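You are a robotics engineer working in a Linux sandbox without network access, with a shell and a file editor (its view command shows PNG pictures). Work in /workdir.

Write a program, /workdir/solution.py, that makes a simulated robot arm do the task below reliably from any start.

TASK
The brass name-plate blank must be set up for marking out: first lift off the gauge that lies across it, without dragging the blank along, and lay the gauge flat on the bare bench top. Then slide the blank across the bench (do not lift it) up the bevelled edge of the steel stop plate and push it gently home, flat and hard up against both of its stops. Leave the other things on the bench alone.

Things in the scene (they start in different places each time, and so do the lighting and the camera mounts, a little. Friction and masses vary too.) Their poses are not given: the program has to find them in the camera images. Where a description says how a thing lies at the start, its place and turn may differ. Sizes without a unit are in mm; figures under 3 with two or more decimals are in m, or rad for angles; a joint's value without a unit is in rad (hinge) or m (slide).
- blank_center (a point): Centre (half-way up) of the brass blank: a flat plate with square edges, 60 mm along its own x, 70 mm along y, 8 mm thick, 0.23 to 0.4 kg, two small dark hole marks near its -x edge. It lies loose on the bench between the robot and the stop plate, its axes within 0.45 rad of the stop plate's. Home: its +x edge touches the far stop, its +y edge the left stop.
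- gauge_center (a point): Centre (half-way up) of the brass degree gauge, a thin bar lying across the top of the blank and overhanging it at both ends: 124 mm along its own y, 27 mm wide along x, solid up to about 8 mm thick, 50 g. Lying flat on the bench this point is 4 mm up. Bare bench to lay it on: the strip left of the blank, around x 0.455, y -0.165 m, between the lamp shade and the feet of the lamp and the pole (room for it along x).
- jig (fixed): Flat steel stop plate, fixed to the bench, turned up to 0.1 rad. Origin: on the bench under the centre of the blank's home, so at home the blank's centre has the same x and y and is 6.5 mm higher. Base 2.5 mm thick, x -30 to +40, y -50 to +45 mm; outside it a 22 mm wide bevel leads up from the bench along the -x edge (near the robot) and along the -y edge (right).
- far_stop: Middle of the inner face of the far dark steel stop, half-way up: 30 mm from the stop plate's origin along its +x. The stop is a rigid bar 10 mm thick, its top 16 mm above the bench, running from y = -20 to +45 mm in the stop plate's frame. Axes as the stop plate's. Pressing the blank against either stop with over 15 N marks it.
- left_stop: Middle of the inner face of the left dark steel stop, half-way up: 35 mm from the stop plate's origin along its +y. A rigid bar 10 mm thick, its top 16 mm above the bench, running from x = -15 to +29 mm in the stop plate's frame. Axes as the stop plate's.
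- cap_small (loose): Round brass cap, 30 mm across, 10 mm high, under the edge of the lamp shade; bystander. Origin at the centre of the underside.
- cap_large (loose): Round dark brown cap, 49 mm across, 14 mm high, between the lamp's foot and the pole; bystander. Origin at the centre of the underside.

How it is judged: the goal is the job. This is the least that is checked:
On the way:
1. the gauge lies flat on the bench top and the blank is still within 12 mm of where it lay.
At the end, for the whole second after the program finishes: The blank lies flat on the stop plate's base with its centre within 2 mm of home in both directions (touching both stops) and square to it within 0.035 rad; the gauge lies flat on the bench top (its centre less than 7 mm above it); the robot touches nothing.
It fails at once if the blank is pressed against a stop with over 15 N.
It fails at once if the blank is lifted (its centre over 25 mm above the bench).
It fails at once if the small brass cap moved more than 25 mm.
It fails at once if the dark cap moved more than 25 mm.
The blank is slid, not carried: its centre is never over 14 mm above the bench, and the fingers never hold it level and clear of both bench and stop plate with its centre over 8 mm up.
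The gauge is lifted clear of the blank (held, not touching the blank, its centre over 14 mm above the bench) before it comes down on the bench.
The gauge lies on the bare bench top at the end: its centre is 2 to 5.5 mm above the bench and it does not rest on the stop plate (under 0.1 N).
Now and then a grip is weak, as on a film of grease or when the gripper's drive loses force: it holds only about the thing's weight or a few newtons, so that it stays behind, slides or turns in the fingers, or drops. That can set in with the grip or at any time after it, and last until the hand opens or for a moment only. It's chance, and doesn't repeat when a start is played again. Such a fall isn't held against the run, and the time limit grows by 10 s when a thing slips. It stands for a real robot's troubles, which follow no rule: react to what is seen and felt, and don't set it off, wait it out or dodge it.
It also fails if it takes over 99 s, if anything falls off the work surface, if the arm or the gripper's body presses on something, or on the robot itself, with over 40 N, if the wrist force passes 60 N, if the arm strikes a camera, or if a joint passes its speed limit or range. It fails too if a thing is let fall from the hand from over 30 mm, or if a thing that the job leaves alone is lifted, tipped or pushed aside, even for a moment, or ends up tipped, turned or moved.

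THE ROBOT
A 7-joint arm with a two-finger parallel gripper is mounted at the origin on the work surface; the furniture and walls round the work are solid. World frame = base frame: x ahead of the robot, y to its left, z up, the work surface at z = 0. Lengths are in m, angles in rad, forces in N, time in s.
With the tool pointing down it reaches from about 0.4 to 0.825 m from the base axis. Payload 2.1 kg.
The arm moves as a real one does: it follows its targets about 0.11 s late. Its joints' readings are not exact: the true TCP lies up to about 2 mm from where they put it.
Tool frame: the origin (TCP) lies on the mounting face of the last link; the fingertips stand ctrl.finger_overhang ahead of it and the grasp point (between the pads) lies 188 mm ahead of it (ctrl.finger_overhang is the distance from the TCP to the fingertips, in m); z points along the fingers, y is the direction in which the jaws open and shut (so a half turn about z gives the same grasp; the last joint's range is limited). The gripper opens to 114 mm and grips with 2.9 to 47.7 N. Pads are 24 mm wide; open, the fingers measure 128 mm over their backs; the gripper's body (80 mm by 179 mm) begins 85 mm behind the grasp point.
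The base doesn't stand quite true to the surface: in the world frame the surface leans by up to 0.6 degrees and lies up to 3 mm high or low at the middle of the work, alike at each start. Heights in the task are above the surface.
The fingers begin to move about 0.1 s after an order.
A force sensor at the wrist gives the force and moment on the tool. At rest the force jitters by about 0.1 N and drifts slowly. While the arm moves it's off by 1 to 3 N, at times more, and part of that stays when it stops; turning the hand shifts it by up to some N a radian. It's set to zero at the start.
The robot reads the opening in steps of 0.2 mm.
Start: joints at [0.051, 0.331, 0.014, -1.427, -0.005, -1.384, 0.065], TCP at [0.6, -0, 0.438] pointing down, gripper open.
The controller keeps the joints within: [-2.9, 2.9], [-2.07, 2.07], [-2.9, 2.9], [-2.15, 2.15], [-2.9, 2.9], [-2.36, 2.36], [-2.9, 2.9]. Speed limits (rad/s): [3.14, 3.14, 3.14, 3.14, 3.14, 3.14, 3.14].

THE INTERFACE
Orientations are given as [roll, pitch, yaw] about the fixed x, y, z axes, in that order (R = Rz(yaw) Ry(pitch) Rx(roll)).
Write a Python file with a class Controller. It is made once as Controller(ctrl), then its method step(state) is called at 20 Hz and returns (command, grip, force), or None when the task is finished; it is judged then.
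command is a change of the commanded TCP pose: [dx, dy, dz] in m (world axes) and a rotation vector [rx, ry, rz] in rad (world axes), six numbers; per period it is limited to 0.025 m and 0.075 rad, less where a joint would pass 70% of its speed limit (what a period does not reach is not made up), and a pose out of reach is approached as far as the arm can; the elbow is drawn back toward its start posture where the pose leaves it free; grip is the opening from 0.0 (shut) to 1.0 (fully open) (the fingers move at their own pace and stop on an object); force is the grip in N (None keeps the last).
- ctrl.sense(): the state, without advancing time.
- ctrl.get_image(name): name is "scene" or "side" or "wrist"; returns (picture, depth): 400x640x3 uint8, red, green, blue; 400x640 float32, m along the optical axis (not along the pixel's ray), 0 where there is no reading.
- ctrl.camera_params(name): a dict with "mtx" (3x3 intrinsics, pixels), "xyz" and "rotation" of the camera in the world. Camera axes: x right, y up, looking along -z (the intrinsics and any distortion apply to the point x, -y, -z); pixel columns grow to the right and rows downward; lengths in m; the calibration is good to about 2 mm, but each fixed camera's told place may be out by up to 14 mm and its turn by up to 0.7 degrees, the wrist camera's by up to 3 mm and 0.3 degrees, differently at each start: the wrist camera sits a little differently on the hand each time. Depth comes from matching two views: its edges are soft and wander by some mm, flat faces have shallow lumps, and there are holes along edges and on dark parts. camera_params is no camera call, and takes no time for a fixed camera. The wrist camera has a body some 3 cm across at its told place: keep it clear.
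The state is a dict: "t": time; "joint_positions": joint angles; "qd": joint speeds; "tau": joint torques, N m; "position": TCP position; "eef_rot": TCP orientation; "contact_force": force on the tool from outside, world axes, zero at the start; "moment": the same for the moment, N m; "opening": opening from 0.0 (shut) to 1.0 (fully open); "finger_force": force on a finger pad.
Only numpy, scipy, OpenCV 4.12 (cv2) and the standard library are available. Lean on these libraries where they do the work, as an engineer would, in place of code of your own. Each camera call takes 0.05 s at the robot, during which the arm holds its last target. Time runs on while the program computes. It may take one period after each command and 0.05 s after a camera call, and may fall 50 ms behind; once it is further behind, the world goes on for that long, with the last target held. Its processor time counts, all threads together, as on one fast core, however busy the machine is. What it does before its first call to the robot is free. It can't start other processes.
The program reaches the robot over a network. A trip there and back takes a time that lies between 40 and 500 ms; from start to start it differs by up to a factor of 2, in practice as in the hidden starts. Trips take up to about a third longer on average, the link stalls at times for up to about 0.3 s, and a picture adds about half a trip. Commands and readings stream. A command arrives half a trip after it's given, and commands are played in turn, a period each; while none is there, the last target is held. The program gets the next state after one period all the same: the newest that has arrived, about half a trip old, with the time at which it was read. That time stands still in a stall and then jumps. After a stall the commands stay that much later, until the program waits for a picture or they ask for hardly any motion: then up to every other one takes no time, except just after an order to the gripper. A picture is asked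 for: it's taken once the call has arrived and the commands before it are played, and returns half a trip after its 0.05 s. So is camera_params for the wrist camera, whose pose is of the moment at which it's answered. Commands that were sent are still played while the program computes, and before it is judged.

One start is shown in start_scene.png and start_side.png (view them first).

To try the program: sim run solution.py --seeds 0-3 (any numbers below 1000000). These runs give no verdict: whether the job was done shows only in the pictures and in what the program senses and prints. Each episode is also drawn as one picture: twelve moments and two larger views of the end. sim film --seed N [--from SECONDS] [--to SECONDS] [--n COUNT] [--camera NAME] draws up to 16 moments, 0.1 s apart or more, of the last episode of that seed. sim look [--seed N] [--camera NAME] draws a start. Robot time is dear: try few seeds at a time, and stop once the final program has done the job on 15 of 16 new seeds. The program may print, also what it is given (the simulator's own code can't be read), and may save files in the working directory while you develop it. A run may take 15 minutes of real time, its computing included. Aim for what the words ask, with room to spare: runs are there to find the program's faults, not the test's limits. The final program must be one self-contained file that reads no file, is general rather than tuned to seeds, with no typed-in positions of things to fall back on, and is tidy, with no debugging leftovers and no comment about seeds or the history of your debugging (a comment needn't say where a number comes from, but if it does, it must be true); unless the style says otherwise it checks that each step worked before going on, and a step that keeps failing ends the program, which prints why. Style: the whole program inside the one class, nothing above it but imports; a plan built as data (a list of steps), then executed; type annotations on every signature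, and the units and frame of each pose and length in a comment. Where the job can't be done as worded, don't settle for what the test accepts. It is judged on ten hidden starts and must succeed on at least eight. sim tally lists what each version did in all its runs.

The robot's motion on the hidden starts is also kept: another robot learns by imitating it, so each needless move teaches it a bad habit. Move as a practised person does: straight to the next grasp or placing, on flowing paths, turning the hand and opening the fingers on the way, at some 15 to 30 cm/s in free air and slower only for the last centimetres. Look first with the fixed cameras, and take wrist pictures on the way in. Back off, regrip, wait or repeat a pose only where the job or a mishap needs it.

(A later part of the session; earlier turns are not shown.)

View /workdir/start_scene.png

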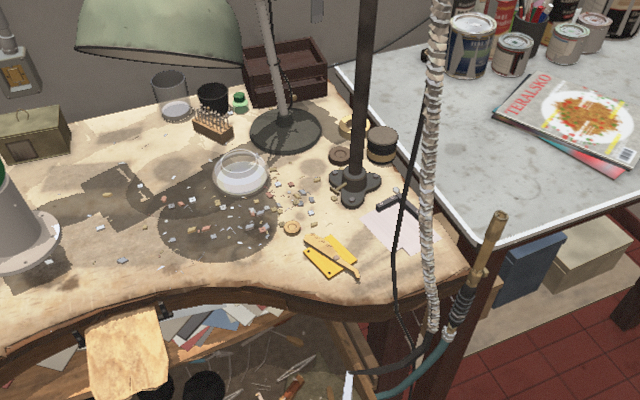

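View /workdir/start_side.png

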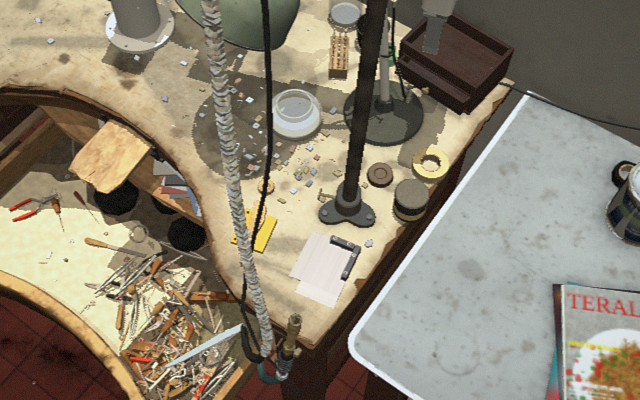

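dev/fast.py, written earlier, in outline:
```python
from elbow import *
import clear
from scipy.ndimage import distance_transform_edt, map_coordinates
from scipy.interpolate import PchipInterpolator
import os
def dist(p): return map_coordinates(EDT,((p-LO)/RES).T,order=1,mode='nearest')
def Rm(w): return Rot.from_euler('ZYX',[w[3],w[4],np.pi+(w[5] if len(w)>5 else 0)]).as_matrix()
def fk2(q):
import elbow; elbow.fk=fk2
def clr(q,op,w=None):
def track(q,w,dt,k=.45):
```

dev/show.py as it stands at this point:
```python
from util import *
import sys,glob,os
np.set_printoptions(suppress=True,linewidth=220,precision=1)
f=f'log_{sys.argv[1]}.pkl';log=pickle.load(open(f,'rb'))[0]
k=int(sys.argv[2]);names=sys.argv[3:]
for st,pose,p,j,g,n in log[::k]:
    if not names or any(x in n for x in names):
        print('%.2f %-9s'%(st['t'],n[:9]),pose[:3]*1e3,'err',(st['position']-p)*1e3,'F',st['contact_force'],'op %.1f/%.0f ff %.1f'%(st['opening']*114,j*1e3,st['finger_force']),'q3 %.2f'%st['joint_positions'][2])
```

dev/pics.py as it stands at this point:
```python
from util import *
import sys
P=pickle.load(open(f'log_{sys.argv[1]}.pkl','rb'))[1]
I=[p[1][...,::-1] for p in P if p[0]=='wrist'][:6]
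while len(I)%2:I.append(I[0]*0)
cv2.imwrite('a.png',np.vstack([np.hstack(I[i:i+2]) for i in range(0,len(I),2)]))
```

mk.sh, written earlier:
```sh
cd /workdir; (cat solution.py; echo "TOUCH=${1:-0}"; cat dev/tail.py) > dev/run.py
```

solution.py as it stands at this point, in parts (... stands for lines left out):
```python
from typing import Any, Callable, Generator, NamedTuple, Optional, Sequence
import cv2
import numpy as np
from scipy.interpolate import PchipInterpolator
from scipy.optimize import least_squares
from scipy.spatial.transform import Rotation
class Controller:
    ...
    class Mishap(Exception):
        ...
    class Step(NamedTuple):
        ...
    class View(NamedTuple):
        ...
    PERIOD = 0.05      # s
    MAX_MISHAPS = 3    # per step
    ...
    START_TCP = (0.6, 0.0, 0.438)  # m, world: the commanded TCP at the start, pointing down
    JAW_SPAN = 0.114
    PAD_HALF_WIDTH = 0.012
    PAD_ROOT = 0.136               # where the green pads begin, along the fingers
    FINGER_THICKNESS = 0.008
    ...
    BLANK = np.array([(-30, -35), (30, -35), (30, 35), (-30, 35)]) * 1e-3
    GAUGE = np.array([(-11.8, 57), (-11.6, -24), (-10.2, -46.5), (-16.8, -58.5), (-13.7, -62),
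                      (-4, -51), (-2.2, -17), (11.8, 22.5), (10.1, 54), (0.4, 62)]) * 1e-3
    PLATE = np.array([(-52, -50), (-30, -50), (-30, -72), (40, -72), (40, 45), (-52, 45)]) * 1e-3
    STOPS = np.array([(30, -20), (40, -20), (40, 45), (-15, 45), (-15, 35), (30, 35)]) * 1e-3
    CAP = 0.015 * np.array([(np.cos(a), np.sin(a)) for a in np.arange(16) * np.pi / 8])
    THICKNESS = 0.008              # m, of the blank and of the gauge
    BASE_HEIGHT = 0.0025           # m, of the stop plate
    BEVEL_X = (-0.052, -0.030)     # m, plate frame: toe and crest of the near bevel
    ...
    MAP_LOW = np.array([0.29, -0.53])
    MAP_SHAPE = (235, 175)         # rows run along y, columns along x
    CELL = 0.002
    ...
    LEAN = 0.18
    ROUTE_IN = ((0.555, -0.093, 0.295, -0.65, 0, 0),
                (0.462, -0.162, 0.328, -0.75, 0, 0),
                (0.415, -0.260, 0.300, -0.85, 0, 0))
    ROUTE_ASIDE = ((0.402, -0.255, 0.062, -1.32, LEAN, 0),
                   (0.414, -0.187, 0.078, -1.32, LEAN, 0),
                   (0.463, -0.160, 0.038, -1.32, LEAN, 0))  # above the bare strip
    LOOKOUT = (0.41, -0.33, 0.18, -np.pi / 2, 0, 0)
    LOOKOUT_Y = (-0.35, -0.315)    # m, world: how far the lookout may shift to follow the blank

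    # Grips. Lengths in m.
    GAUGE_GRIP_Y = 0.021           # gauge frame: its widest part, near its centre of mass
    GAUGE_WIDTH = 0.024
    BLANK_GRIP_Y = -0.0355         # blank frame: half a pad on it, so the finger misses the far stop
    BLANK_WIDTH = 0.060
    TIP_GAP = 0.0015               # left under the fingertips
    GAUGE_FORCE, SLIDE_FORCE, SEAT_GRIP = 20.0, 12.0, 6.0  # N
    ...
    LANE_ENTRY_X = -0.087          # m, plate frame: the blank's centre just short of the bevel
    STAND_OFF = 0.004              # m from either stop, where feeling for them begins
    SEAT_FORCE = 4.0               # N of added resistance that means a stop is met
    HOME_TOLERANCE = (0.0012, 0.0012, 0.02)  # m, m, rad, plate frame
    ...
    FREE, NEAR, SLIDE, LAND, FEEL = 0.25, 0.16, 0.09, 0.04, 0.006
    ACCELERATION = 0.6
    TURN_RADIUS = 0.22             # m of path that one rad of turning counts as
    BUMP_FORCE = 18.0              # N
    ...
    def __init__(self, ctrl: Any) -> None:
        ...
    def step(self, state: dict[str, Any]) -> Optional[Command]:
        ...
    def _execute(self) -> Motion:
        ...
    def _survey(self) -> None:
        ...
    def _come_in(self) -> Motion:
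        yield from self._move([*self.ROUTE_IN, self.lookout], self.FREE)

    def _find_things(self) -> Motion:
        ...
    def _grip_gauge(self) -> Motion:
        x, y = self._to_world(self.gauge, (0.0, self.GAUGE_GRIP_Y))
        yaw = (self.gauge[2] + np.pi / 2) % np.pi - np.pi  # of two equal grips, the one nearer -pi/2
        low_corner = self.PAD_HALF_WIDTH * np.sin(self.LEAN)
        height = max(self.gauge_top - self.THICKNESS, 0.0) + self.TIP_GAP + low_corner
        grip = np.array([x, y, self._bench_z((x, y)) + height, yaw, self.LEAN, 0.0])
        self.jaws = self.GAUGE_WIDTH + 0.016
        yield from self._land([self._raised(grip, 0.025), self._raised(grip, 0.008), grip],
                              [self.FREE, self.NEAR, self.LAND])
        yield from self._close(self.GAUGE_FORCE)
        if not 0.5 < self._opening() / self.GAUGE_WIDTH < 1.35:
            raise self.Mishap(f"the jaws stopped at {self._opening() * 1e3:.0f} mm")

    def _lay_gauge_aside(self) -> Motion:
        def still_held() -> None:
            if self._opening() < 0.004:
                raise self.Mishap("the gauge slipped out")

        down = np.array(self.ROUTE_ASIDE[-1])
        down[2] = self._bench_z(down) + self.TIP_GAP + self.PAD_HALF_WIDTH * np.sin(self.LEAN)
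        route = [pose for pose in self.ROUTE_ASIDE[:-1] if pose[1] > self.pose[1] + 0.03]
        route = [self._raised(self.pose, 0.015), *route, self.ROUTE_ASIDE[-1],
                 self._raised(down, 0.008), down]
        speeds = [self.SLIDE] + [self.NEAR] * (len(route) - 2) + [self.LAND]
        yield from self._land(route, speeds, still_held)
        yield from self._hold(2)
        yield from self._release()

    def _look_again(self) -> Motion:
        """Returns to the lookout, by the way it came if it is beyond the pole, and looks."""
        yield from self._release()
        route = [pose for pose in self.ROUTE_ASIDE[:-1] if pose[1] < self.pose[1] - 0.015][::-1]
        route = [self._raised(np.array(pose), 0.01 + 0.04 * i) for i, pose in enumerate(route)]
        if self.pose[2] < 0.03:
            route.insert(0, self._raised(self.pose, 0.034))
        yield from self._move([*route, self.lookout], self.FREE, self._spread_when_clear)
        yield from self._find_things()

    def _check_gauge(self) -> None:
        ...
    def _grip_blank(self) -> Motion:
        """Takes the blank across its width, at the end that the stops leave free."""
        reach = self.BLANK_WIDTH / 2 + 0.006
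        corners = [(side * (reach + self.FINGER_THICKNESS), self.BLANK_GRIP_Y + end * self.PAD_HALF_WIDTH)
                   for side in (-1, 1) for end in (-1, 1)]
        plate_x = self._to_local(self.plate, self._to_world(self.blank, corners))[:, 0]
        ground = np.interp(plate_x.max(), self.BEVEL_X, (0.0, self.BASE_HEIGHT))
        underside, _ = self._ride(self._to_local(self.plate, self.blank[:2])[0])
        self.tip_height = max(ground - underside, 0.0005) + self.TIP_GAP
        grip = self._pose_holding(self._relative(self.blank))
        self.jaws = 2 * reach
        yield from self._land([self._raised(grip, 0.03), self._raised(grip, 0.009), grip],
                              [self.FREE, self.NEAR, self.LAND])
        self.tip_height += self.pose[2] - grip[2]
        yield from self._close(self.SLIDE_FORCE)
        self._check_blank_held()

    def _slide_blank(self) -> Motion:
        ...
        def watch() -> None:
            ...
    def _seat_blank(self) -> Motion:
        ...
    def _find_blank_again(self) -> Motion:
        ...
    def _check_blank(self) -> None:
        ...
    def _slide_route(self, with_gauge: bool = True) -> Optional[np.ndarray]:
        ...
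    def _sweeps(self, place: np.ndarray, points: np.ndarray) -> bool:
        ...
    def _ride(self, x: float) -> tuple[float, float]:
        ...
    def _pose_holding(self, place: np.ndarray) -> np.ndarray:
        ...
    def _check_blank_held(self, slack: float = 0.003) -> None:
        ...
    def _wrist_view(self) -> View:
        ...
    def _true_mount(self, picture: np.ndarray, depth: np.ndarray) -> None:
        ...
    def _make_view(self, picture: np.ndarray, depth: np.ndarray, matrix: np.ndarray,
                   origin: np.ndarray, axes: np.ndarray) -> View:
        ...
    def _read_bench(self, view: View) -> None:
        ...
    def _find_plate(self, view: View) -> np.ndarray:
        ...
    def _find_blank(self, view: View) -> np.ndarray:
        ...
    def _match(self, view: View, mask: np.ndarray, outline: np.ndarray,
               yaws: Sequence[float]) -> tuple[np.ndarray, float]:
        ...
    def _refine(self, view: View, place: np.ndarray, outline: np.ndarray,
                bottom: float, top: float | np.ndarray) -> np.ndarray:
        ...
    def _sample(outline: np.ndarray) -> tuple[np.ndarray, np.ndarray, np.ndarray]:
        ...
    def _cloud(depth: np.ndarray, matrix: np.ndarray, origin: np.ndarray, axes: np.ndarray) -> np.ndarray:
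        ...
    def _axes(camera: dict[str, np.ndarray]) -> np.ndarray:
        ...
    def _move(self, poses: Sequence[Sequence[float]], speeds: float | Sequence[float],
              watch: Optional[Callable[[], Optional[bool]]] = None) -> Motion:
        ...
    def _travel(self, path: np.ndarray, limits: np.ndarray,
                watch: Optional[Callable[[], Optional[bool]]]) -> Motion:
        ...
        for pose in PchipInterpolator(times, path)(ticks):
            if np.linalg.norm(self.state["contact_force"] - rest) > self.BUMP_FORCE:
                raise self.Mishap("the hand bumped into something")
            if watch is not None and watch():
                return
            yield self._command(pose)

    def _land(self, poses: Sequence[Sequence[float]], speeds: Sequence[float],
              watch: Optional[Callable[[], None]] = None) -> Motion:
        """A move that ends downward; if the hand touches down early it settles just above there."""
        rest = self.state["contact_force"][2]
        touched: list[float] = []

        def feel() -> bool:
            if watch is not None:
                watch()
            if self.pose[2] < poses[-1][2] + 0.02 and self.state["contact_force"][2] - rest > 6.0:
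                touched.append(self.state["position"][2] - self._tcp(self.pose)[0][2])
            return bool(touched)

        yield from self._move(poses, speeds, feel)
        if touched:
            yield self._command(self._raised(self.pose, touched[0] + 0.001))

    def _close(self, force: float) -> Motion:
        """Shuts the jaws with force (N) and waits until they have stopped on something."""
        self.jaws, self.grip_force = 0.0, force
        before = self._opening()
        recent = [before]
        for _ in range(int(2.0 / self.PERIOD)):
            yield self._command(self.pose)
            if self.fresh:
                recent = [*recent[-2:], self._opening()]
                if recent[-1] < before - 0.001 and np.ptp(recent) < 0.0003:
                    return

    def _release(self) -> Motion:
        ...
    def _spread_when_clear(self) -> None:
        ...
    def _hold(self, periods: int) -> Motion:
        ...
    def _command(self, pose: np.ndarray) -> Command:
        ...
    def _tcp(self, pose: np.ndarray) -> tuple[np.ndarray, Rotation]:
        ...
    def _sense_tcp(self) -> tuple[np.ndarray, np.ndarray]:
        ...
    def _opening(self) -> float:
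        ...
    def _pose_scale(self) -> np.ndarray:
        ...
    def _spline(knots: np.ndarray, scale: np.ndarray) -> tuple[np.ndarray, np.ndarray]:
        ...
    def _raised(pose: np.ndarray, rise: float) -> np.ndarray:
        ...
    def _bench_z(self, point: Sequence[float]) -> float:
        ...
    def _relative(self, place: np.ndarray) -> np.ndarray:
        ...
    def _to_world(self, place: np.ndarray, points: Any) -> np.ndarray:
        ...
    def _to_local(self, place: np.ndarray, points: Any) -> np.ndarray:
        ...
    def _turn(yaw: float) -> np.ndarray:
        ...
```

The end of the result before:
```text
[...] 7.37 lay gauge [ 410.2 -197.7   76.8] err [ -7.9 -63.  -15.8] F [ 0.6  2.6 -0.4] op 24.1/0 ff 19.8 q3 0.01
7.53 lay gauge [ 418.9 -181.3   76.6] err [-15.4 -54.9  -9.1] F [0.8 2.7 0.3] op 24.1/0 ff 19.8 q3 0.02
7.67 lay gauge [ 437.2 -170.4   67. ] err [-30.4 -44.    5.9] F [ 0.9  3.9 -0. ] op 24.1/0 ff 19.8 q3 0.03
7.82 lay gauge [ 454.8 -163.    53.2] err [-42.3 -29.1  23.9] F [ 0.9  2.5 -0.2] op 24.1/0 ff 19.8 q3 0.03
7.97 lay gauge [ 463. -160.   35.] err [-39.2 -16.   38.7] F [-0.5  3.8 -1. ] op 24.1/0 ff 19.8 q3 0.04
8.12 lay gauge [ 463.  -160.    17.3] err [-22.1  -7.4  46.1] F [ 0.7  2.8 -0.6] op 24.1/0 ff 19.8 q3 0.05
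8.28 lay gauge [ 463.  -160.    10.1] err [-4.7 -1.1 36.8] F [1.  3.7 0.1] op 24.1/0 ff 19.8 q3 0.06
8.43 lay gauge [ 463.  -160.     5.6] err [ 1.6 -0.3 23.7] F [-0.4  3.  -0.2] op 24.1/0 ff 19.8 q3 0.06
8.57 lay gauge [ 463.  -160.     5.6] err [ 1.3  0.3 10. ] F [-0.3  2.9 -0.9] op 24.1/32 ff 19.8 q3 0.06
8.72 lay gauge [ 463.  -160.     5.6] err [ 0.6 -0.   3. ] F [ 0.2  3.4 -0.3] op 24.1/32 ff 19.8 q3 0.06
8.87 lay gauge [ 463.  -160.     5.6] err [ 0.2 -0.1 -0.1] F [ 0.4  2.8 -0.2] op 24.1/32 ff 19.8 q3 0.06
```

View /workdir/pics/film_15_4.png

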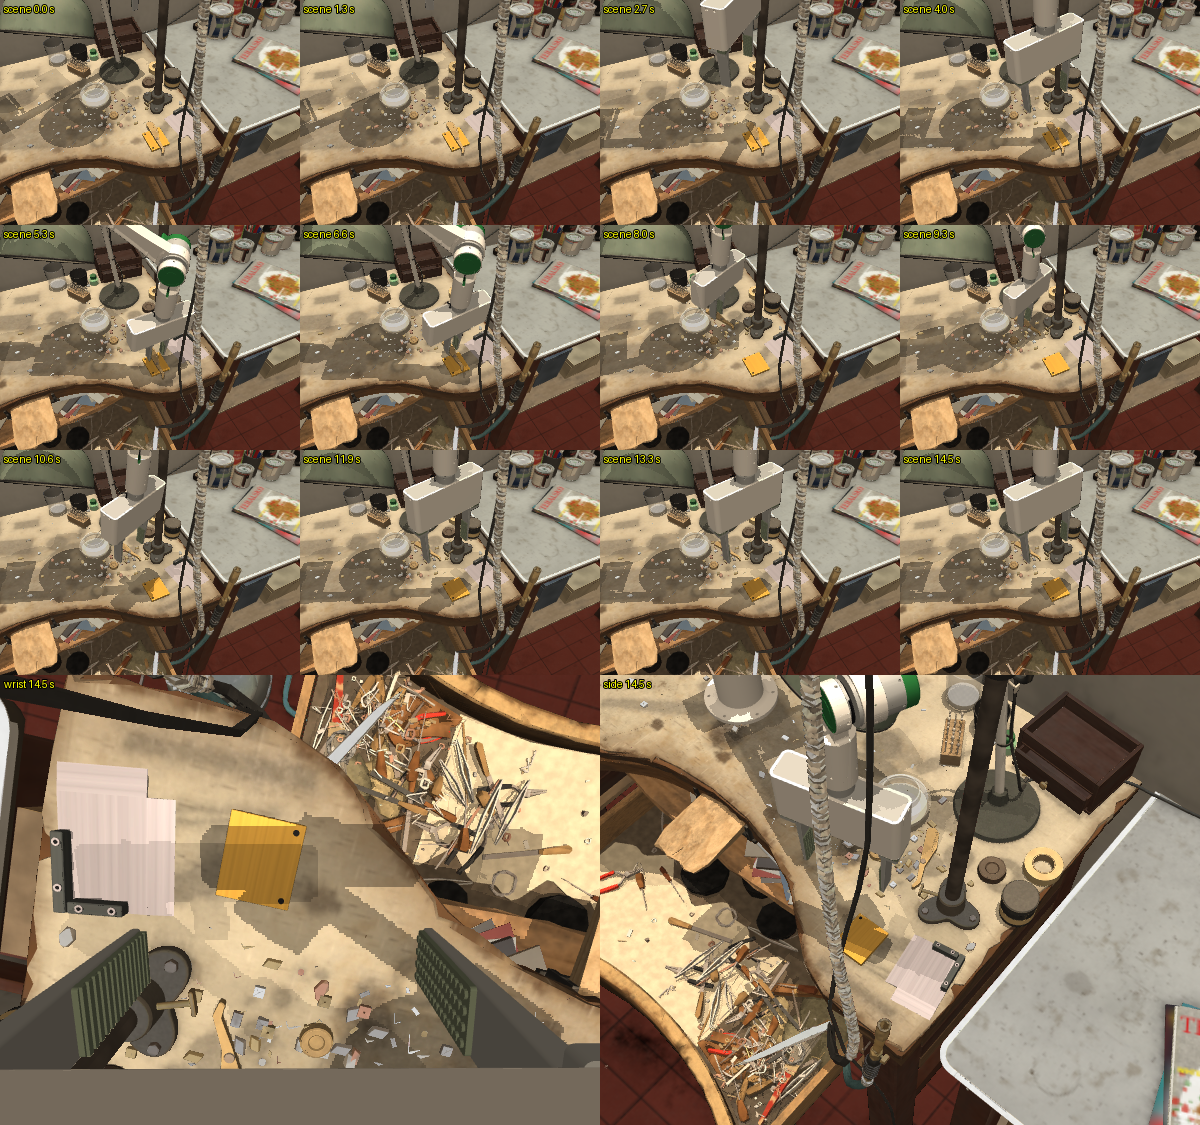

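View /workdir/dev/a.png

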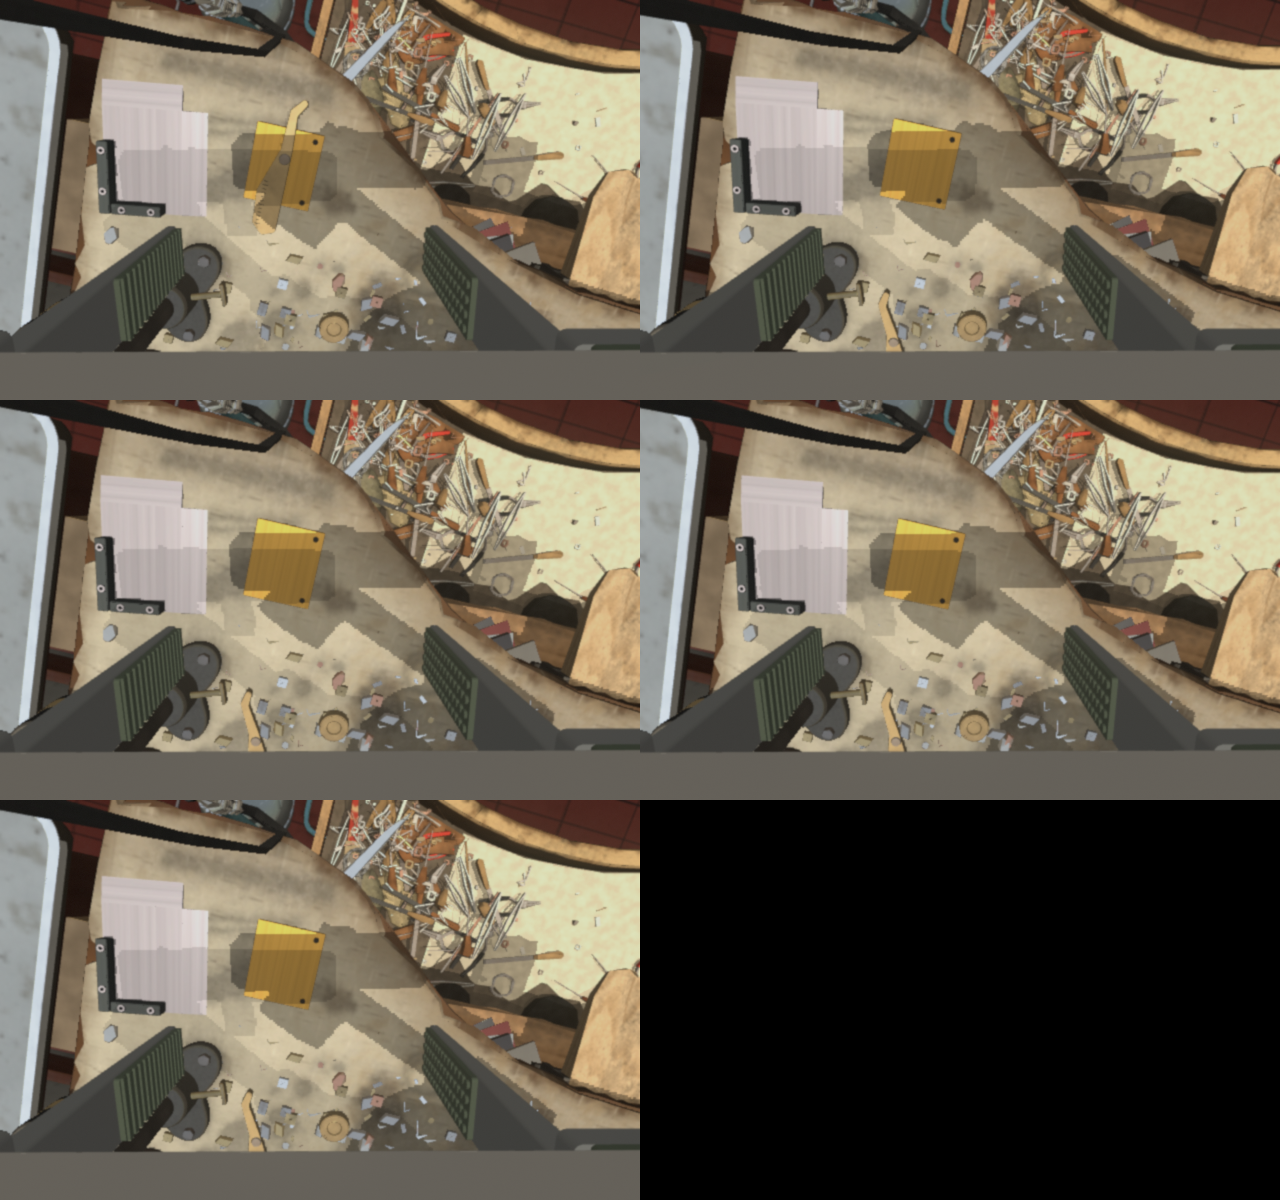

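```bash
cd /workdir; python - <<'E'
s=open('solution.py').read()
a=s.index("    def _land(");b=s.index("    def _close(")
s=s[:a]+s[b:]
s=s.replace("self._land(","self._move(")
s=s.replace("        self.tip_height += self.pose[2] - grip[2]\n","")
s=s.replace("""    LOOKOUT_Y = (-0.35, -0.315)    # m, world: how far the lookout may shift to follow the blank
""","""    LOOKOUT_Y = (-0.345, -0.315)   # m, world: how far the lookout may shift to follow the blank
    STRIP_LOOKOUT = (0.405, -0.288, 0.16, -np.pi / 2, 0, 0)  # sees the bare strip as well
""")
s=s.replace("yield from self._move([*route, self.lookout], self.FREE, self._spread_when_clear)","yield from self._move([*route, self.STRIP_LOOKOUT], self.FREE, self._spread_when_clear)")
open('solution.py','w').write(s)
E
cd dev; python - <<'E'
from fast import *
L=.18
q=sim(Q0,[(.42,-.33,.04,-1.57,L),(.463,-.16,.005,-1.32,L)],5,.05)[0];q[2]=.06
sim(q,[(.463,-.16,.005,-1.32,L),(.463,-.16,.039,-1.32,L),(.414,-.187,.088,-1.32,L),(.402,-.255,.112,-1.32,L),(.405,-.288,.16,-1.57,0)],1.6,.08,n=20,verbose=True)
E
sh mk.sh 1; cd ..; sim run dev/run.py --seeds 4
```

```text
[ 0.463 -0.16   0.005 -1.32   0.18 ] [-0.01 -1.88 -0.95] {'fore': 15, 'wrist': 24, 'link': 30, 'upper': 114, 'body': 13, 'cam': 31, 'fing': 3}
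[ 0.463 -0.16   0.019 -1.32   0.18 ] [-0.01 -1.87 -0.98] {'fore': 20, 'wrist': 25, 'link': 30, 'upper': 115, 'body': 13, 'cam': 31, 'fing': 6}
[ 0.463 -0.16   0.031 -1.32   0.18 ] [-0.01 -1.87 -1.  ] {'fore': 24, 'wrist': 27, 'link': 31, 'upper': 116, 'body': 13, 'cam': 31, 'fing': 7}
[ 0.463 -0.16   0.042 -1.32   0.18 ] [-0.01 -1.86 -1.03] {'fore': 28, 'wrist': 28, 'link': 33, 'upper': 117, 'body': 13, 'cam': 34, 'fing': 7}
[ 0.458 -0.162  0.052 -1.32   0.18 ] [-0.02 -1.86 -1.05] {'fore': 35, 'wrist': 32, 'link': 38, 'upper': 117, 'body': 14, 'cam': 39, 'fing': 12}
[ 0.448 -0.166  0.061 -1.32   0.18 ] [-0.02 -1.87 -1.06] {'fore': 43, 'wrist': 39, 'link': 46, 'upper': 118, 'body': 11, 'cam': 49, 'fing': 18}
[ 0.437 -0.171  0.07  -1.32   0.18 ] [-0.03 -1.88 -1.08] {'fore': 50, 'wrist': 46, 'link': 38, 'upper': 119, 'body': 10, 'cam': 61, 'fing': 26}
[ 0.426 -0.177  0.078 -1.32   0.18 ] [-0.04 -1.89 -1.09] {'fore': 50, 'wrist': 52, 'link': 31, 'upper': 119, 'body': 10, 'cam': 73, 'fing': 35}
[ 0.417 -0.183  0.085 -1.32   0.18 ] [-0.05 -1.89 -1.11] {'fore': 51, 'wrist': 51, 'link': 28, 'upper': 119, 'body': 11, 'cam': 83, 'fing': 45}
[ 0.413 -0.19   0.09  -1.32   0.18 ] [-0.05 -1.89 -1.12] {'fore': 55, 'wrist': 54, 'link': 27, 'upper': 119, 'body': 13, 'cam': 89, 'fing': 53}
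[ 0.41  -0.2    0.094 -1.32   0.18 ] [-0.06 -1.87 -1.14] {'fore': 60, 'wrist': 50, 'link': 30, 'upper': 118, 'body': 16, 'cam': 95, 'fing': 63}
[ 0.407 -0.213  0.098 -1.32   0.18 ] [-0.06 -1.86 -1.15] {'fore': 65, 'wrist': 45, 'link': 35, 'upper': 117, 'body': 20, 'cam': 101, 'fing': 67}
[ 0.405 -0.227  0.101 -1.32   0.18 ] [-0.07 -1.84 -1.16] {'fore': 71, 'wrist': 42, 'link': 41, 'upper': 116, 'body': 23, 'cam': 109, 'fing': 67}
[ 0.403 -0.24   0.105 -1.32   0.18 ] [-0.07 -1.82 -1.18] {'fore': 77, 'wrist': 43, 'link': 48, 'upper': 115, 'body': 27, 'cam': 117, 'fing': 68}
[ 0.402 -0.251  0.11  -1.32   0.18 ] [-0.08 -1.8  -1.19] {'fore': 82, 'wrist': 46, 'link': 55, 'upper': 114, 'body': 32, 'cam': 124, 'fing': 69}
[ 0.402 -0.26   0.116 -1.327  0.175] [-0.08 -1.78 -1.21] {'fore': 88, 'wrist': 48, 'link': 59, 'upper': 114, 'body': 35, 'cam': 129, 'fing': 71}
[ 0.402 -0.268  0.125 -1.362  0.15 ] [-0.09 -1.78 -1.2 ] {'fore': 90, 'wrist': 50, 'link': 60, 'upper': 115, 'body': 38, 'cam': 134, 'fing': 73}
[ 0.403 -0.276  0.135 -1.42   0.108] [-0.1  -1.78 -1.19] {'fore': 94, 'wrist': 55, 'link': 58, 'upper': 116, 'body': 33, 'cam': 130, 'fing': 77}
[ 0.403 -0.282  0.147 -1.492  0.056] [-0.11 -1.79 -1.17] {'fore': 90, 'wrist': 56, 'link': 56, 'upper': 119, 'body': 22, 'cam': 124, 'fing': 77}
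[ 0.405 -0.288  0.16  -1.57  -0.   ] [-0.12 -1.79 -1.16] {'fore': 83, 'wrist': 55, 'link': 55, 'upper': 121, 'body': 11, 'cam': 118, 'fing': 76}
seed 4: ran (28.17 s, 0.57 s of it while the program computed)
  peaks (forces smoothed over 0.04 s; joint_speed as a share of its limit): {'wrist_N': 9.35, 'joint_speed': 0.27}
  printed:
    The blank is seen +0.3 mm, +0.5 mm, +0.002 rad from home.
    touch at -1.47 mm
    Done: the gauge lies aside and the blank is home.
    log 0.4340_-0.3649 survey@0.0 come in@0.2 find things@3.3 grip gauge@3.5 lay gauge aside@5.8 look again@9.0 check gauge@11.2 grip blank@11.2 slide blank@13.3 seat blank@15.7 find blank@20.7 check blank@22.1 touch@22.1
seed 4 drawn, picture: /workdir/pics/film_16_4.png
1 run
```

```bash
cd /workdir/dev; python show.py 0.4340_-0.3649 2 "grip blank" slide seat "find blank"; python show.py 0.4340_-0.3649 3 touch | tail -28;  python pics.py 0.4340_-0.3649
```

View /workdir/dev/a.png

```text
10.83 grip blan [ 405.1 -288.7  159.7] err [ 0.1 -7.4 -8.6] F [ 1.3  3.  -0.3] op 113.4/72 ff 0.0 q3 -0.08
11.49 grip blan [ 406.  -293.4  157.9] err [-0.9  5.3  1.7] F [0.9 3.8 0.2] op 114.1/72 ff 0.0 q3 -0.09
11.59 grip blan [ 407.7 -302.9  153.8] err [-2.6 14.8  5.7] F [0.5 3.9 0.2] op 113.4/72 ff 0.0 q3 -0.09
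11.70 grip blan [ 410.2 -316.9  147. ] err [-5.4 26.7 11. ] F [ 1.   4.2 -0.5] op 102.6/72 ff 0.0 q3 -0.09
11.79 grip blan [ 413.4 -334.9  136.5] err [-7.6 37.4 18.3] F [1.5 3.6 0.6] op 90.4/72 ff 0.0 q3 -0.09
11.90 grip blan [ 416.7 -353.1  123.1] err [-7.6 41.4 25.5] F [-0.   3.1  1.1] op 76.3/72 ff 0.0 q3 -0.10
11.99 grip blan [ 419.7 -369.7  107.3] err [-7.7 42.3 32.8] F [1.8 3.3 1.1] op 72.7/72 ff 0.0 q3 -0.10
12.10 grip blan [ 422.2 -383.8   88.8] err [-6.9 36.6 37.7] F [0.9 3.3 0.7] op 72.0/72 ff 0.0 q3 -0.11
12.20 grip blan [ 424.1 -394.4   67.6] err [-5.5 29.4 43.7] F [1.3 4.2 0.1] op 72.0/72 ff 0.0 q3 -0.11
12.30 grip blan [ 425.1 -399.8   46. ] err [-4.3 19.  47.6] F [-0.   3.5 -0.8] op 72.0/72 ff 0.0 q3 -0.11
12.40 grip blan [ 425.3 -400.6   29. ] err [-3.4  7.4 44.2] F [2.2 2.5 0.1] op 72.0/72 ff 0.0 q3 -0.11
12.49 grip blan [ 425.3 -400.6   17.4] err [-2.3 -0.4 37.2] F [ 0.6  2.4 -0.4] op 72.0/72 ff 0.0 q3 -0.11
12.60 grip blan [ 425.3 -400.6   11.5] err [-1.2 -3.7 24. ] F [ 1.3  4.6 -0.4] op 72.0/72 ff 0.0 q3 -0.10
12.69 grip blan [ 425.3 -400.6    7.6] err [-1.  -3.4 15.3] F [ 1.9  4.3 -0.2] op 72.0/72 ff 0.0 q3 -0.10
12.79 grip blan [ 425.3 -400.6    3.9] err [-0.6 -2.2 10.3] F [1.7 3.9 0.1] op 72.0/72 ff 0.0 q3 -0.09
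12.89 grip blan [ 425.3 -400.6    3.2] err [-0.1 -1.3  6.3] F [ 1.5  4.2 -0. ] op 72.0/0 ff 0.0 q3 -0.09
12.99 grip blan [ 425.3 -400.6    3.2] err [ 0.1 -0.7  2.3] F [1.8 3.9 0.1] op 72.0/0 ff 0.0 q3 -0.09
13.10 grip blan [ 425.3 -400.6    3.2] err [ 0.1 -0.2  0.1] F [ 1.3  4.2 -0.1] op 70.9/0 ff 0.0 q3 -0.08
13.19 grip blan [ 425.3 -400.6    3.2] err [ 0.2 -0.2 -0.2] F [1.1 4.  0.2] op 61.6/0 ff 0.0 q3 -0.08
13.30 grip blan [ 425.3 -400.6    3.2] err [ 0.2 -0.2 -0.3] F [1.2 4.3 2.6] op 59.9/0 ff 12.0 q3 -0.08
13.39 slide bla [ 427.3 -400.6    2.8] err [-1.8 -0.3  0.1] F [1.3 4.5 3.6] op 59.9/0 ff 12.0 q3 -0.08
13.50 slide bla [ 432.8 -400.5    2.8] err [-7.2 -0.5  0. ] F [1.  4.3 5.8] op 59.9/0 ff 12.0 q3 -0.07
13.60 slide bla [ 438.9 -400.3    2.8] err [-12.9  -0.6  -0. ] F [0.3 3.9 7.8] op 59.9/0 ff 12.0 q3 -0.07
13.70 slide bla [ 445.2 -400.1    2.8] err [-16.9  -1.    0.2] F [-1.2  4.   5.8] op 59.9/0 ff 12.0 q3 -0.06
13.80 slide bla [ 451.9 -400.     2.8] err [-19.3  -1.5   0.2] F [-1.1  3.3  5.8] op 59.9/0 ff 12.0 q3 -0.06
13.89 slide bla [ 459.5 -400.1    2.8] err [-20.9  -1.2   0.2] F [-0.5  3.7  5.4] op 59.9/0 ff 12.0 q3 -0.05
13.99 slide bla [ 468.  -400.6    2.8] err [-22.2  -0.1   0.2] F [-0.7  4.   6.1] op 59.9/0 ff 12.0 q3 -0.03
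14.10 slide bla [ 473.5 -401.     2.9] err [-19.   -0.1  -0. ] F [-0.6  4.9  5.7] op 59.9/0 ff 12.0 q3 -0.02
14.19 slide bla [ 478.4 -401.4    3.2] err [-15.   -0.5  -0.7] F [-0.7  4.   5.2] op 60.1/0 ff 6.0 q3 -0.02
14.29 slide bla [ 483.3 -401.8    3.5] err [-11.6  -0.6  -0.9] F [-0.8  3.3  4. ] op 60.1/0 ff 6.0 q3 -0.01
14.40 slide bla [ 488.2 -402.2    3.8] err [-10.4  -0.4  -1. ] F [-0.   2.9  5. ] op 60.1/0 ff 6.0 q3 -0.01
14.50 slide bla [ 493.1 -402.6    4.1] err [-10.5   0.2  -1. ] F [-1.1  3.1  6.2] op 60.1/0 ff 6.0 q3 -0.01
14.59 slide bla [ 498.2 -403.     4.5] err [-13.8   0.9  -1.2] F [-1.2  3.3  5.6] op 60.1/0 ff 6.0 q3 -0.00
14.70 slide bla [ 503.3 -403.4    4.8] err [-16.3   1.2  -1.4] F [-1.9  4.4  4.4] op 60.1/0 ff 6.0 q3 0.00
14.79 slide bla [ 508.4 -403.8    5. ] err [-17.5   0.4  -1.3] F [-1.9  3.8  4.5] op 60.1/0 ff 6.0 q3 0.00
14.89 slide bla [ 513.5 -404.2    5.1] err [-16.6   0.5  -1.2] F [-0.3  3.7  2.6] op 60.1/0 ff 6.0 q3 0.01
15.00 slide bla [ 518.5 -404.6    5.2] err [-15.5   0.7  -0.9] F [-0.9  3.6  4.1] op 60.1/0 ff 6.0 q3 0.01
15.10 slide bla [ 523.7 -405.     5.2] err [-14.8   0.8  -0.7] F [-0.8  4.   3.9] op 60.1/0 ff 6.0 q3 0.01
15.20 slide bla [ 529.  -405.4    5.2] err [-13.4   0.9  -0.5] F [-0.4  3.6  4.3] op 60.1/0 ff 6.0 q3 0.01
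15.30 slide bla [ 534.4 -405.8    5.2] err [-12.4   0.9  -0.4] F [-0.1  4.4  4.3] op 60.1/0 ff 6.0 q3 0.01
15.40 slide bla [ 539.7 -406.2    5.2] err [-12.2   0.9  -0.4] F [-0.6  3.3  4.8] op 60.1/0 ff 6.0 q3 0.01
15.50 slide bla [ 545.  -406.6    5.2] err [-12.2   0.9  -0.4] F [-0.9  4.   4.8] op 60.1/0 ff 6.0 q3 0.02
15.60 slide bla [ 547.9 -406.9    5.2] err [-9.8  0.7 -0.3] F [-0.7  4.3  5.4] op 60.1/0 ff 6.0 q3 0.02
15.70 seat blan [ 547.9 -406.9    5.2] err [-4.5  0.2 -0.3] F [-1.   3.6  5.5] op 60.1/0 ff 6.0 q3 0.02
15.79 seat blan [ 547.9 -406.9    5.2] err [-1.   0.1 -0.3] F [-0.8  3.6  5.6] op 60.1/0 ff 6.0 q3 0.02
15.90 seat blan [ 548.5 -406.3    5.2] err [-0.7 -0.5 -0.3] F [-0.8  3.6  5.5] op 60.1/0 ff 6.0 q3 0.03
15.99 seat blan [ 549.2 -405.8    5.2] err [-1.2 -1.  -0.3] F [-1.   3.7  5.2] op 60.1/0 ff 6.0 q3 0.03
16.10 seat blan [ 549.8 -405.2    5.2] err [-1.7 -1.5 -0.3] F [-1.6  3.4  5.5] op 60.1/0 ff 6.0 q3 0.03
16.20 seat blan [ 550.5 -404.6    5.2] err [-1.8 -1.8 -0.3] F [-1.4  3.1  4.7] op 60.1/0 ff 6.0 q3 0.03
16.30 seat blan [ 551.1 -404.1    5.2] err [-1.8 -2.  -0.3] F [-1.   2.4  4.5] op 60.1/0 ff 6.0 q3 0.03
16.40 seat blan [ 551.8 -403.5    5.2] err [-1.8 -2.  -0.3] F [-0.7  2.6  5. ] op 60.1/0 ff 6.0 q3 0.03
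16.49 seat blan [ 552.4 -403.     5.2] err [-2.  -2.2 -0.3] F [-0.6  2.3  4.9] op 60.1/0 ff 6.0 q3 0.03
16.59 seat blan [ 553.1 -402.4    5.2] err [-2.3 -2.5 -0.3] F [-0.2  2.4  4.4] op 60.1/0 ff 6.0 q3 0.03
16.70 seat blan [ 553.7 -402.2    5.2] err [-2.6 -2.4 -0.3] F [-0.1  2.6  4.5] op 60.1/0 ff 6.0 q3 0.03
16.79 seat blan [ 554.3 -401.9    5.2] err [-2.8 -2.3 -0.3] F [-0.7  2.5  4.6] op 60.1/0 ff 6.0 q3 0.03
16.89 seat blan [ 554.9 -401.4    5.2] err [-2.5 -2.1 -0.3] F [-1.3  1.6  4.5] op 60.1/0 ff 6.0 q3 0.03
17.00 seat blan [ 555.6 -401.1    5.2] err [-2.8 -2.4 -0.3] F [-1.7  1.7  4.8] op 60.1/0 ff 6.0 q3 0.03
17.10 seat blan [ 555.9 -400.9    5.2] err [-2.8 -2.6 -0.3] F [-2.5  1.1  4.6] op 60.1/0 ff 6.0 q3 0.03
17.20 seat blan [ 556.2 -400.9    5.2] err [-2.9 -2.5 -0.3] F [-3.5  0.8  5.2] op 60.1/0 ff 6.0 q3 0.03
17.29 seat blan [ 556.2 -400.9    5.2] err [-2.8 -2.5 -0.4] F [-3.7  0.6  5.5] op 60.1/0 ff 6.0 q3 0.03
17.40 seat blan [ 556.5 -400.9    5.2] err [-3.  -2.5 -0.4] F [-3.7  0.6  5.6] op 60.1/0 ff 6.0 q3 0.03
17.50 seat blan [ 556.5 -400.9    5.2] err [-2.9 -2.5 -0.4] F [-3.8  0.6  5.4] op 60.1/0 ff 6.0 q3 0.03
17.59 seat blan [ 556.5 -400.9    5.2] err [-2.8 -2.4 -0.4] F [-4.   0.7  5.5] op 60.1/0 ff 6.0 q3 0.03
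17.69 seat blan [ 556.5 -400.9    5.2] err [-2.8 -2.5 -0.4] F [-4.1  0.6  5.5] op 60.1/0 ff 6.0 q3 0.03
17.80 seat blan [ 556.5 -400.9    5.2] err [-2.8 -2.5 -0.4] F [-4.3  0.6  5.5] op 60.1/0 ff 6.0 q3 0.03
17.89 seat blan [ 556.5 -400.9    5.2] err [-2.7 -2.4 -0.4] F [-4.2  0.7  5.5] op 60.1/0 ff 6.0 q3 0.03
18.00 seat blan [ 556.5 -400.9    5.2] err [-2.7 -2.4 -0.4] F [-4.4  0.6  5.6] op 60.1/0 ff 6.0 q3 0.03
18.09 seat blan [ 556.5 -400.9    5.2] err [-2.7 -2.4 -0.4] F [-4.4  0.6  5.6] op 60.1/0 ff 6.0 q3 0.03
18.20 seat blan [ 556.8 -400.9    5.2] err [-3.  -2.3 -0.4] F [-4.3  0.4  5.4] op 60.1/0 ff 6.0 q3 0.03
18.30 seat blan [ 556.8 -400.9    5.2] err [-2.9 -2.3 -0.4] F [-4.6  0.1  5.3] op 60.1/0 ff 6.0 q3 0.03
18.40 seat blan [ 556.8 -400.9    5.2] err [-2.9 -2.3 -0.4] F [-4.6  0.3  5.7] op 60.1/0 ff 6.0 q3 0.03
18.50 seat blan [ 556.8 -400.9    5.2] err [-2.8 -2.3 -0.4] F [-4.7  0.2  5.7] op 60.1/0 ff 6.0 q3 0.03
18.59 seat blan [ 556.8 -400.9    5.2] err [-2.9 -2.3 -0.4] F [-4.7  0.3  5.6] op 60.1/0 ff 6.0 q3 0.03
18.69 seat blan [ 556.8 -400.6    5.2] err [-2.8 -2.6 -0.4] F [-4.6  0.1  5.8] op 60.1/0 ff 6.0 q3 0.03
18.80 seat blan [ 556.8 -400.6    5.2] err [-2.8 -2.6 -0.4] F [-4.6  0.1  5.6] op 60.1/0 ff 6.0 q3 0.03
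18.90 seat blan [ 556.8 -400.6    5.2] err [-2.8 -2.6 -0.4] F [-5.1  0.   5.6] op 60.1/0 ff 6.0 q3 0.03
19.00 seat blan [ 556.8 -400.6    5.2] err [-2.8 -2.5 -0.4] F [-4.9  0.2  5.8] op 60.1/0 ff 6.0 q3 0.03
19.10 seat blan [ 556.8 -400.6    5.2] err [-2.8 -2.5 -0.4] F [-4.8 -0.   6. ] op 60.1/0 ff 6.0 q3 0.03
19.19 seat blan [ 556.8 -400.6    5.2] err [-2.8 -2.5 -0.4] F [-4.9  0.2  5.6] op 60.1/0 ff 6.0 q3 0.03
19.29 seat blan [ 556.8 -400.6    5.2] err [-2.7 -2.5 -0.4] F [-4.9 -0.   5.6] op 60.1/0 ff 6.0 q3 0.03
19.39 seat blan [ 556.8 -400.6    5.2] err [-2.7 -2.5 -0.4] F [-5.1  0.2  5.8] op 60.1/0 ff 6.0 q3 0.03
19.50 seat blan [ 556.8 -400.6    5.2] err [-2.7 -2.5 -0.4] F [-5.1  0.1  5.7] op 60.1/0 ff 6.0 q3 0.03
19.59 seat blan [ 556.8 -400.6    5.2] err [-2.7 -2.5 -0.4] F [-5.   0.2  5.6] op 60.1/0 ff 6.0 q3 0.03
19.70 seat blan [ 557.1 -400.7    5.2] err [-3.  -2.4 -0.4] F [-5.3 -0.3  5.5] op 60.1/0 ff 6.0 q3 0.03
19.80 seat blan [ 557.1 -400.7    5.2] err [-3.  -2.4 -0.4] F [-5.3  0.2  5.8] op 60.1/0 ff 6.0 q3 0.03
19.90 seat blan [ 557.1 -400.7    5.2] err [-3.  -2.4 -0.4] F [-5.3  0.1  5.7] op 60.1/0 ff 6.0 q3 0.03
19.99 seat blan [ 557.1 -400.7    5.2] err [-3.  -2.4 -0.4] F [-5.2 -0.2  5.8] op 60.1/0 ff 6.0 q3 0.03
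20.09 seat blan [ 557.1 -400.7    5.2] err [-2.9 -2.4 -0.4] F [-5.4 -0.2  5.6] op 60.1/0 ff 6.0 q3 0.03
20.20 seat blan [ 557.1 -400.7    5.2] err [-2.9 -2.4 -0.4] F [-5.2 -0.1  5.8] op 60.1/0 ff 6.0 q3 0.03
20.29 seat blan [ 557.1 -400.7    5.2] err [-2.9 -2.4 -0.4] F [-5.3 -0.   5.5] op 60.1/0 ff 6.0 q3 0.03
20.40 seat blan [ 557.1 -400.7    5.2] err [-2.9 -2.4 -0.4] F [-5.3 -0.1  5.7] op 60.1/0 ff 6.0 q3 0.03
20.49 seat blan [ 557.1 -400.7    5.2] err [-2.9 -2.3 -0.4] F [-5.4 -0.   5.7] op 60.1/0 ff 6.0 q3 0.03
20.59 seat blan [ 557.1 -400.7    5.2] err [-2.9 -2.4 -0.4] F [-5.3 -0.2  5.8] op 60.1/0 ff 6.0 q3 0.03
20.70 seat blan [ 557.1 -400.7    5.2] err [-2.9 -2.3 -0.4] F [-5.3 -0.   5.5] op 60.1/0 ff 6.0 q3 0.03
20.79 find blan [ 557.1 -400.7    5.2] err [-2.9 -2.3 -0.4] F [-5.6 -0.1  5.6] op 60.1/68 ff 6.0 q3 0.03
20.90 find blan [ 557.1 -400.7    5.2] err [-2.9 -2.3 -0.4] F [-5.3 -0.3  5.8] op 59.6/68 ff 20.0 q3 0.03
21.00 find blan [ 557.1 -400.7    6. ] err [-1.4 -0.9 -1.7] F [-2.2  1.   1.2] op 64.8/68 ff 1.4 q3 0.04
21.10 find blan [ 557.1 -400.7   11.4] err [-0.2  0.4 -7.7] F [-1.9  1.5  1.3] op 67.7/68 ff 1.2 q3 0.04
21.19 find blan [ 557.1 -400.7   22.3] err [  0.    0.6 -18.7] F [-2.1  1.2  0.5] op 68.1/68 ff 1.3 q3 0.04
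21.29 find blan [ 557.1 -400.7   38.6] err [  0.2   0.6 -34.6] F [-1.6 -0.3 -5. ] op 68.1/68 ff 2.7 q3 0.04
21.40 find blan [ 557.1 -400.7   58.7] err [  0.6   0.6 -45.9] F [ 0.6 -0.6 -5. ] op 68.1/114 ff 1.9 q3 0.04
21.49 find blan [ 557.1 -400.7   74.3] err [  4.3   6.3 -44.8] F [-0.8  6.3  0.3] op 68.1/114 ff 0.0 q3 0.05
21.59 find blan [ 557.1 -400.7   84.4] err [  8.6   9.2 -34.5] F [0.3 3.4 1.3] op 72.7/114 ff 0.0 q3 0.06
21.69 find blan [ 557.1 -400.7   89.3] err [  7.4   8.  -21.3] F [0.8 3.2 0.5] op 85.0/114 ff 0.0 q3 0.06
21.79 find blan [ 557.1 -400.7   90. ] err [ 5.9  6.6 -9.6] F [0.9 3.9 0.7] op 98.2/114 ff 0.0 q3 0.06
22.74 touch     [ 553.8 -389.7   35.9] err [ 0.7 -2.5 24.7] F [-0.1  3.6  0.7] op 63.3/20 ff 0.0 q3 0.05
22.89 touch     [ 553.8 -389.7   21.3] err [ 1.   0.8 23.5] F [1.  2.8 0.4] op 43.2/20 ff 0.0 q3 0.05
23.05 touch     [ 553.8 -389.7   14.7] err [ 0.7  1.  13.8] F [0.7 3.8 0.5] op 23.0/20 ff 0.0 q3 0.05
23.19 touch     [ 553.8 -389.7   14.7] err [0.1 0.4 2.2] F [ 0.7  4.  -0.5] op 20.2/20 ff 0.0 q3 0.05
23.34 touch     [ 553.8 -389.7   14.7] err [-0.1 -0.1 -0.4] F [0.6 3.6 0.1] op 20.0/20 ff 0.0 q3 0.05
23.49 touch     [ 553.8 -389.7   14.6] err [-0.2 -0.4 -0.3] F [0.7 3.6 0.2] op 20.0/20 ff 0.0 q3 0.05
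23.64 touch     [ 553.8 -389.7   14.3] err [-0.3 -0.5  0. ] F [ 0.8  3.6 -0. ] op 20.0/20 ff 0.0 q3 0.05
23.79 touch     [ 553.8 -389.7   14. ] err [-0.1 -0.2  0.1] F [0.6 3.3 0.2] op 20.0/20 ff 0.0 q3 0.05
23.94 touch     [ 553.8 -389.7   13.7] err [-0.1 -0.1  0.1] F [0.5 3.7 0.3] op 20.0/20 ff 0.0 q3 0.05
24.09 touch     [ 553.8 -389.7   13.4] err [ 0.  -0.   0.1] F [0.4 3.6 0.5] op 20.0/20 ff 0.0 q3 0.04
24.24 touch     [ 553.8 -389.7   13.1] err [ 0.1 -0.   0.1] F [0.5 3.7 0.1] op 20.0/20 ff 0.0 q3 0.04
24.39 touch     [ 553.8 -389.7   12.8] err [ 0.1 -0.1  0.1] F [ 0.5  3.6 -0. ] op 20.0/20 ff 0.0 q3 0.04
24.55 touch     [ 553.8 -389.7   12.5] err [ 0. -0. -0.] F [ 0.8  3.6 -0.1] op 20.0/20 ff 0.0 q3 0.04
24.69 touch     [ 553.8 -389.7   12.2] err [ 0. -0.  0.] F [0.8 4.  0.1] op 20.0/20 ff 0.0 q3 0.04
24.85 touch     [ 553.8 -389.7   11.9] err [ 0. -0.  0.] F [0.9 3.9 0.2] op 20.0/20 ff 0.0 q3 0.04
25.00 touch     [ 553.8 -389.7   11.6] err [-0. -0. -0.] F [0.4 3.8 0.3] op 20.0/20 ff 0.0 q3 0.04
25.15 touch     [ 553.8 -389.7   11.3] err [ 0. -0. -0.] F [0.5 3.7 0.1] op 20.0/20 ff 0.0 q3 0.04
25.30 touch     [ 553.8 -389.7   11. ] err [-0. -0. -0.] F [ 0.7  3.7 -0.2] op 20.0/20 ff 0.0 q3 0.04
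25.45 touch     [ 553.8 -389.7   10.7] err [ 0. -0. -0.] F [ 0.5  3.8 -0. ] op 20.0/20 ff 0.0 q3 0.04
25.59 touch     [ 553.8 -389.7   10.4] err [-0. -0.  0.] F [0.8 3.8 0. ] op 20.0/20 ff 0.0 q3 0.04
25.74 touch     [ 553.8 -389.7   10.1] err [ 0.  -0.   0.1] F [0.8 3.6 0.6] op 20.0/20 ff 0.3 q3 0.04
25.90 touch     [ 553.8 -389.7    9.8] err [ 0.  -0.   0.4] F [0.9 3.7 1.7] op 20.0/20 ff 0.8 q3 0.04
26.04 touch     [ 553.8 -389.7    9.5] err [0.  0.  0.7] F [1.  3.8 3. ] op 20.0/20 ff 1.4 q3 0.04
26.20 touch     [ 553.8 -389.7    9.2] err [0.1 0.  0.9] F [0.6 4.  4.7] op 20.0/20 ff 2.3 q3 0.04
26.34 touch     [ 553.8 -389.7    8.9] err [0.1 0.  1.2] F [0.3 4.6 6.2] op 20.0/20 ff 3.0 q3 0.04
26.49 touch     [ 553.8 -389.7   14.6] err [ 0.1  0.  -4.5] F [-0.3  4.9  7. ] op 20.0/20 ff 3.5 q3 0.04
26.65 touch     [ 553.8 -389.7   26.4] err [  0.1   0.  -16.3] F [1.  3.9 6.2] op 20.0/20 ff 3.0 q3 0.04
26.79 touch     [ 553.8 -389.7   28.9] err [ -1.7   1.  -15.5] F [ 1.   3.9 -0.4] op 20.0/20 ff 0.0 q3 0.04
```

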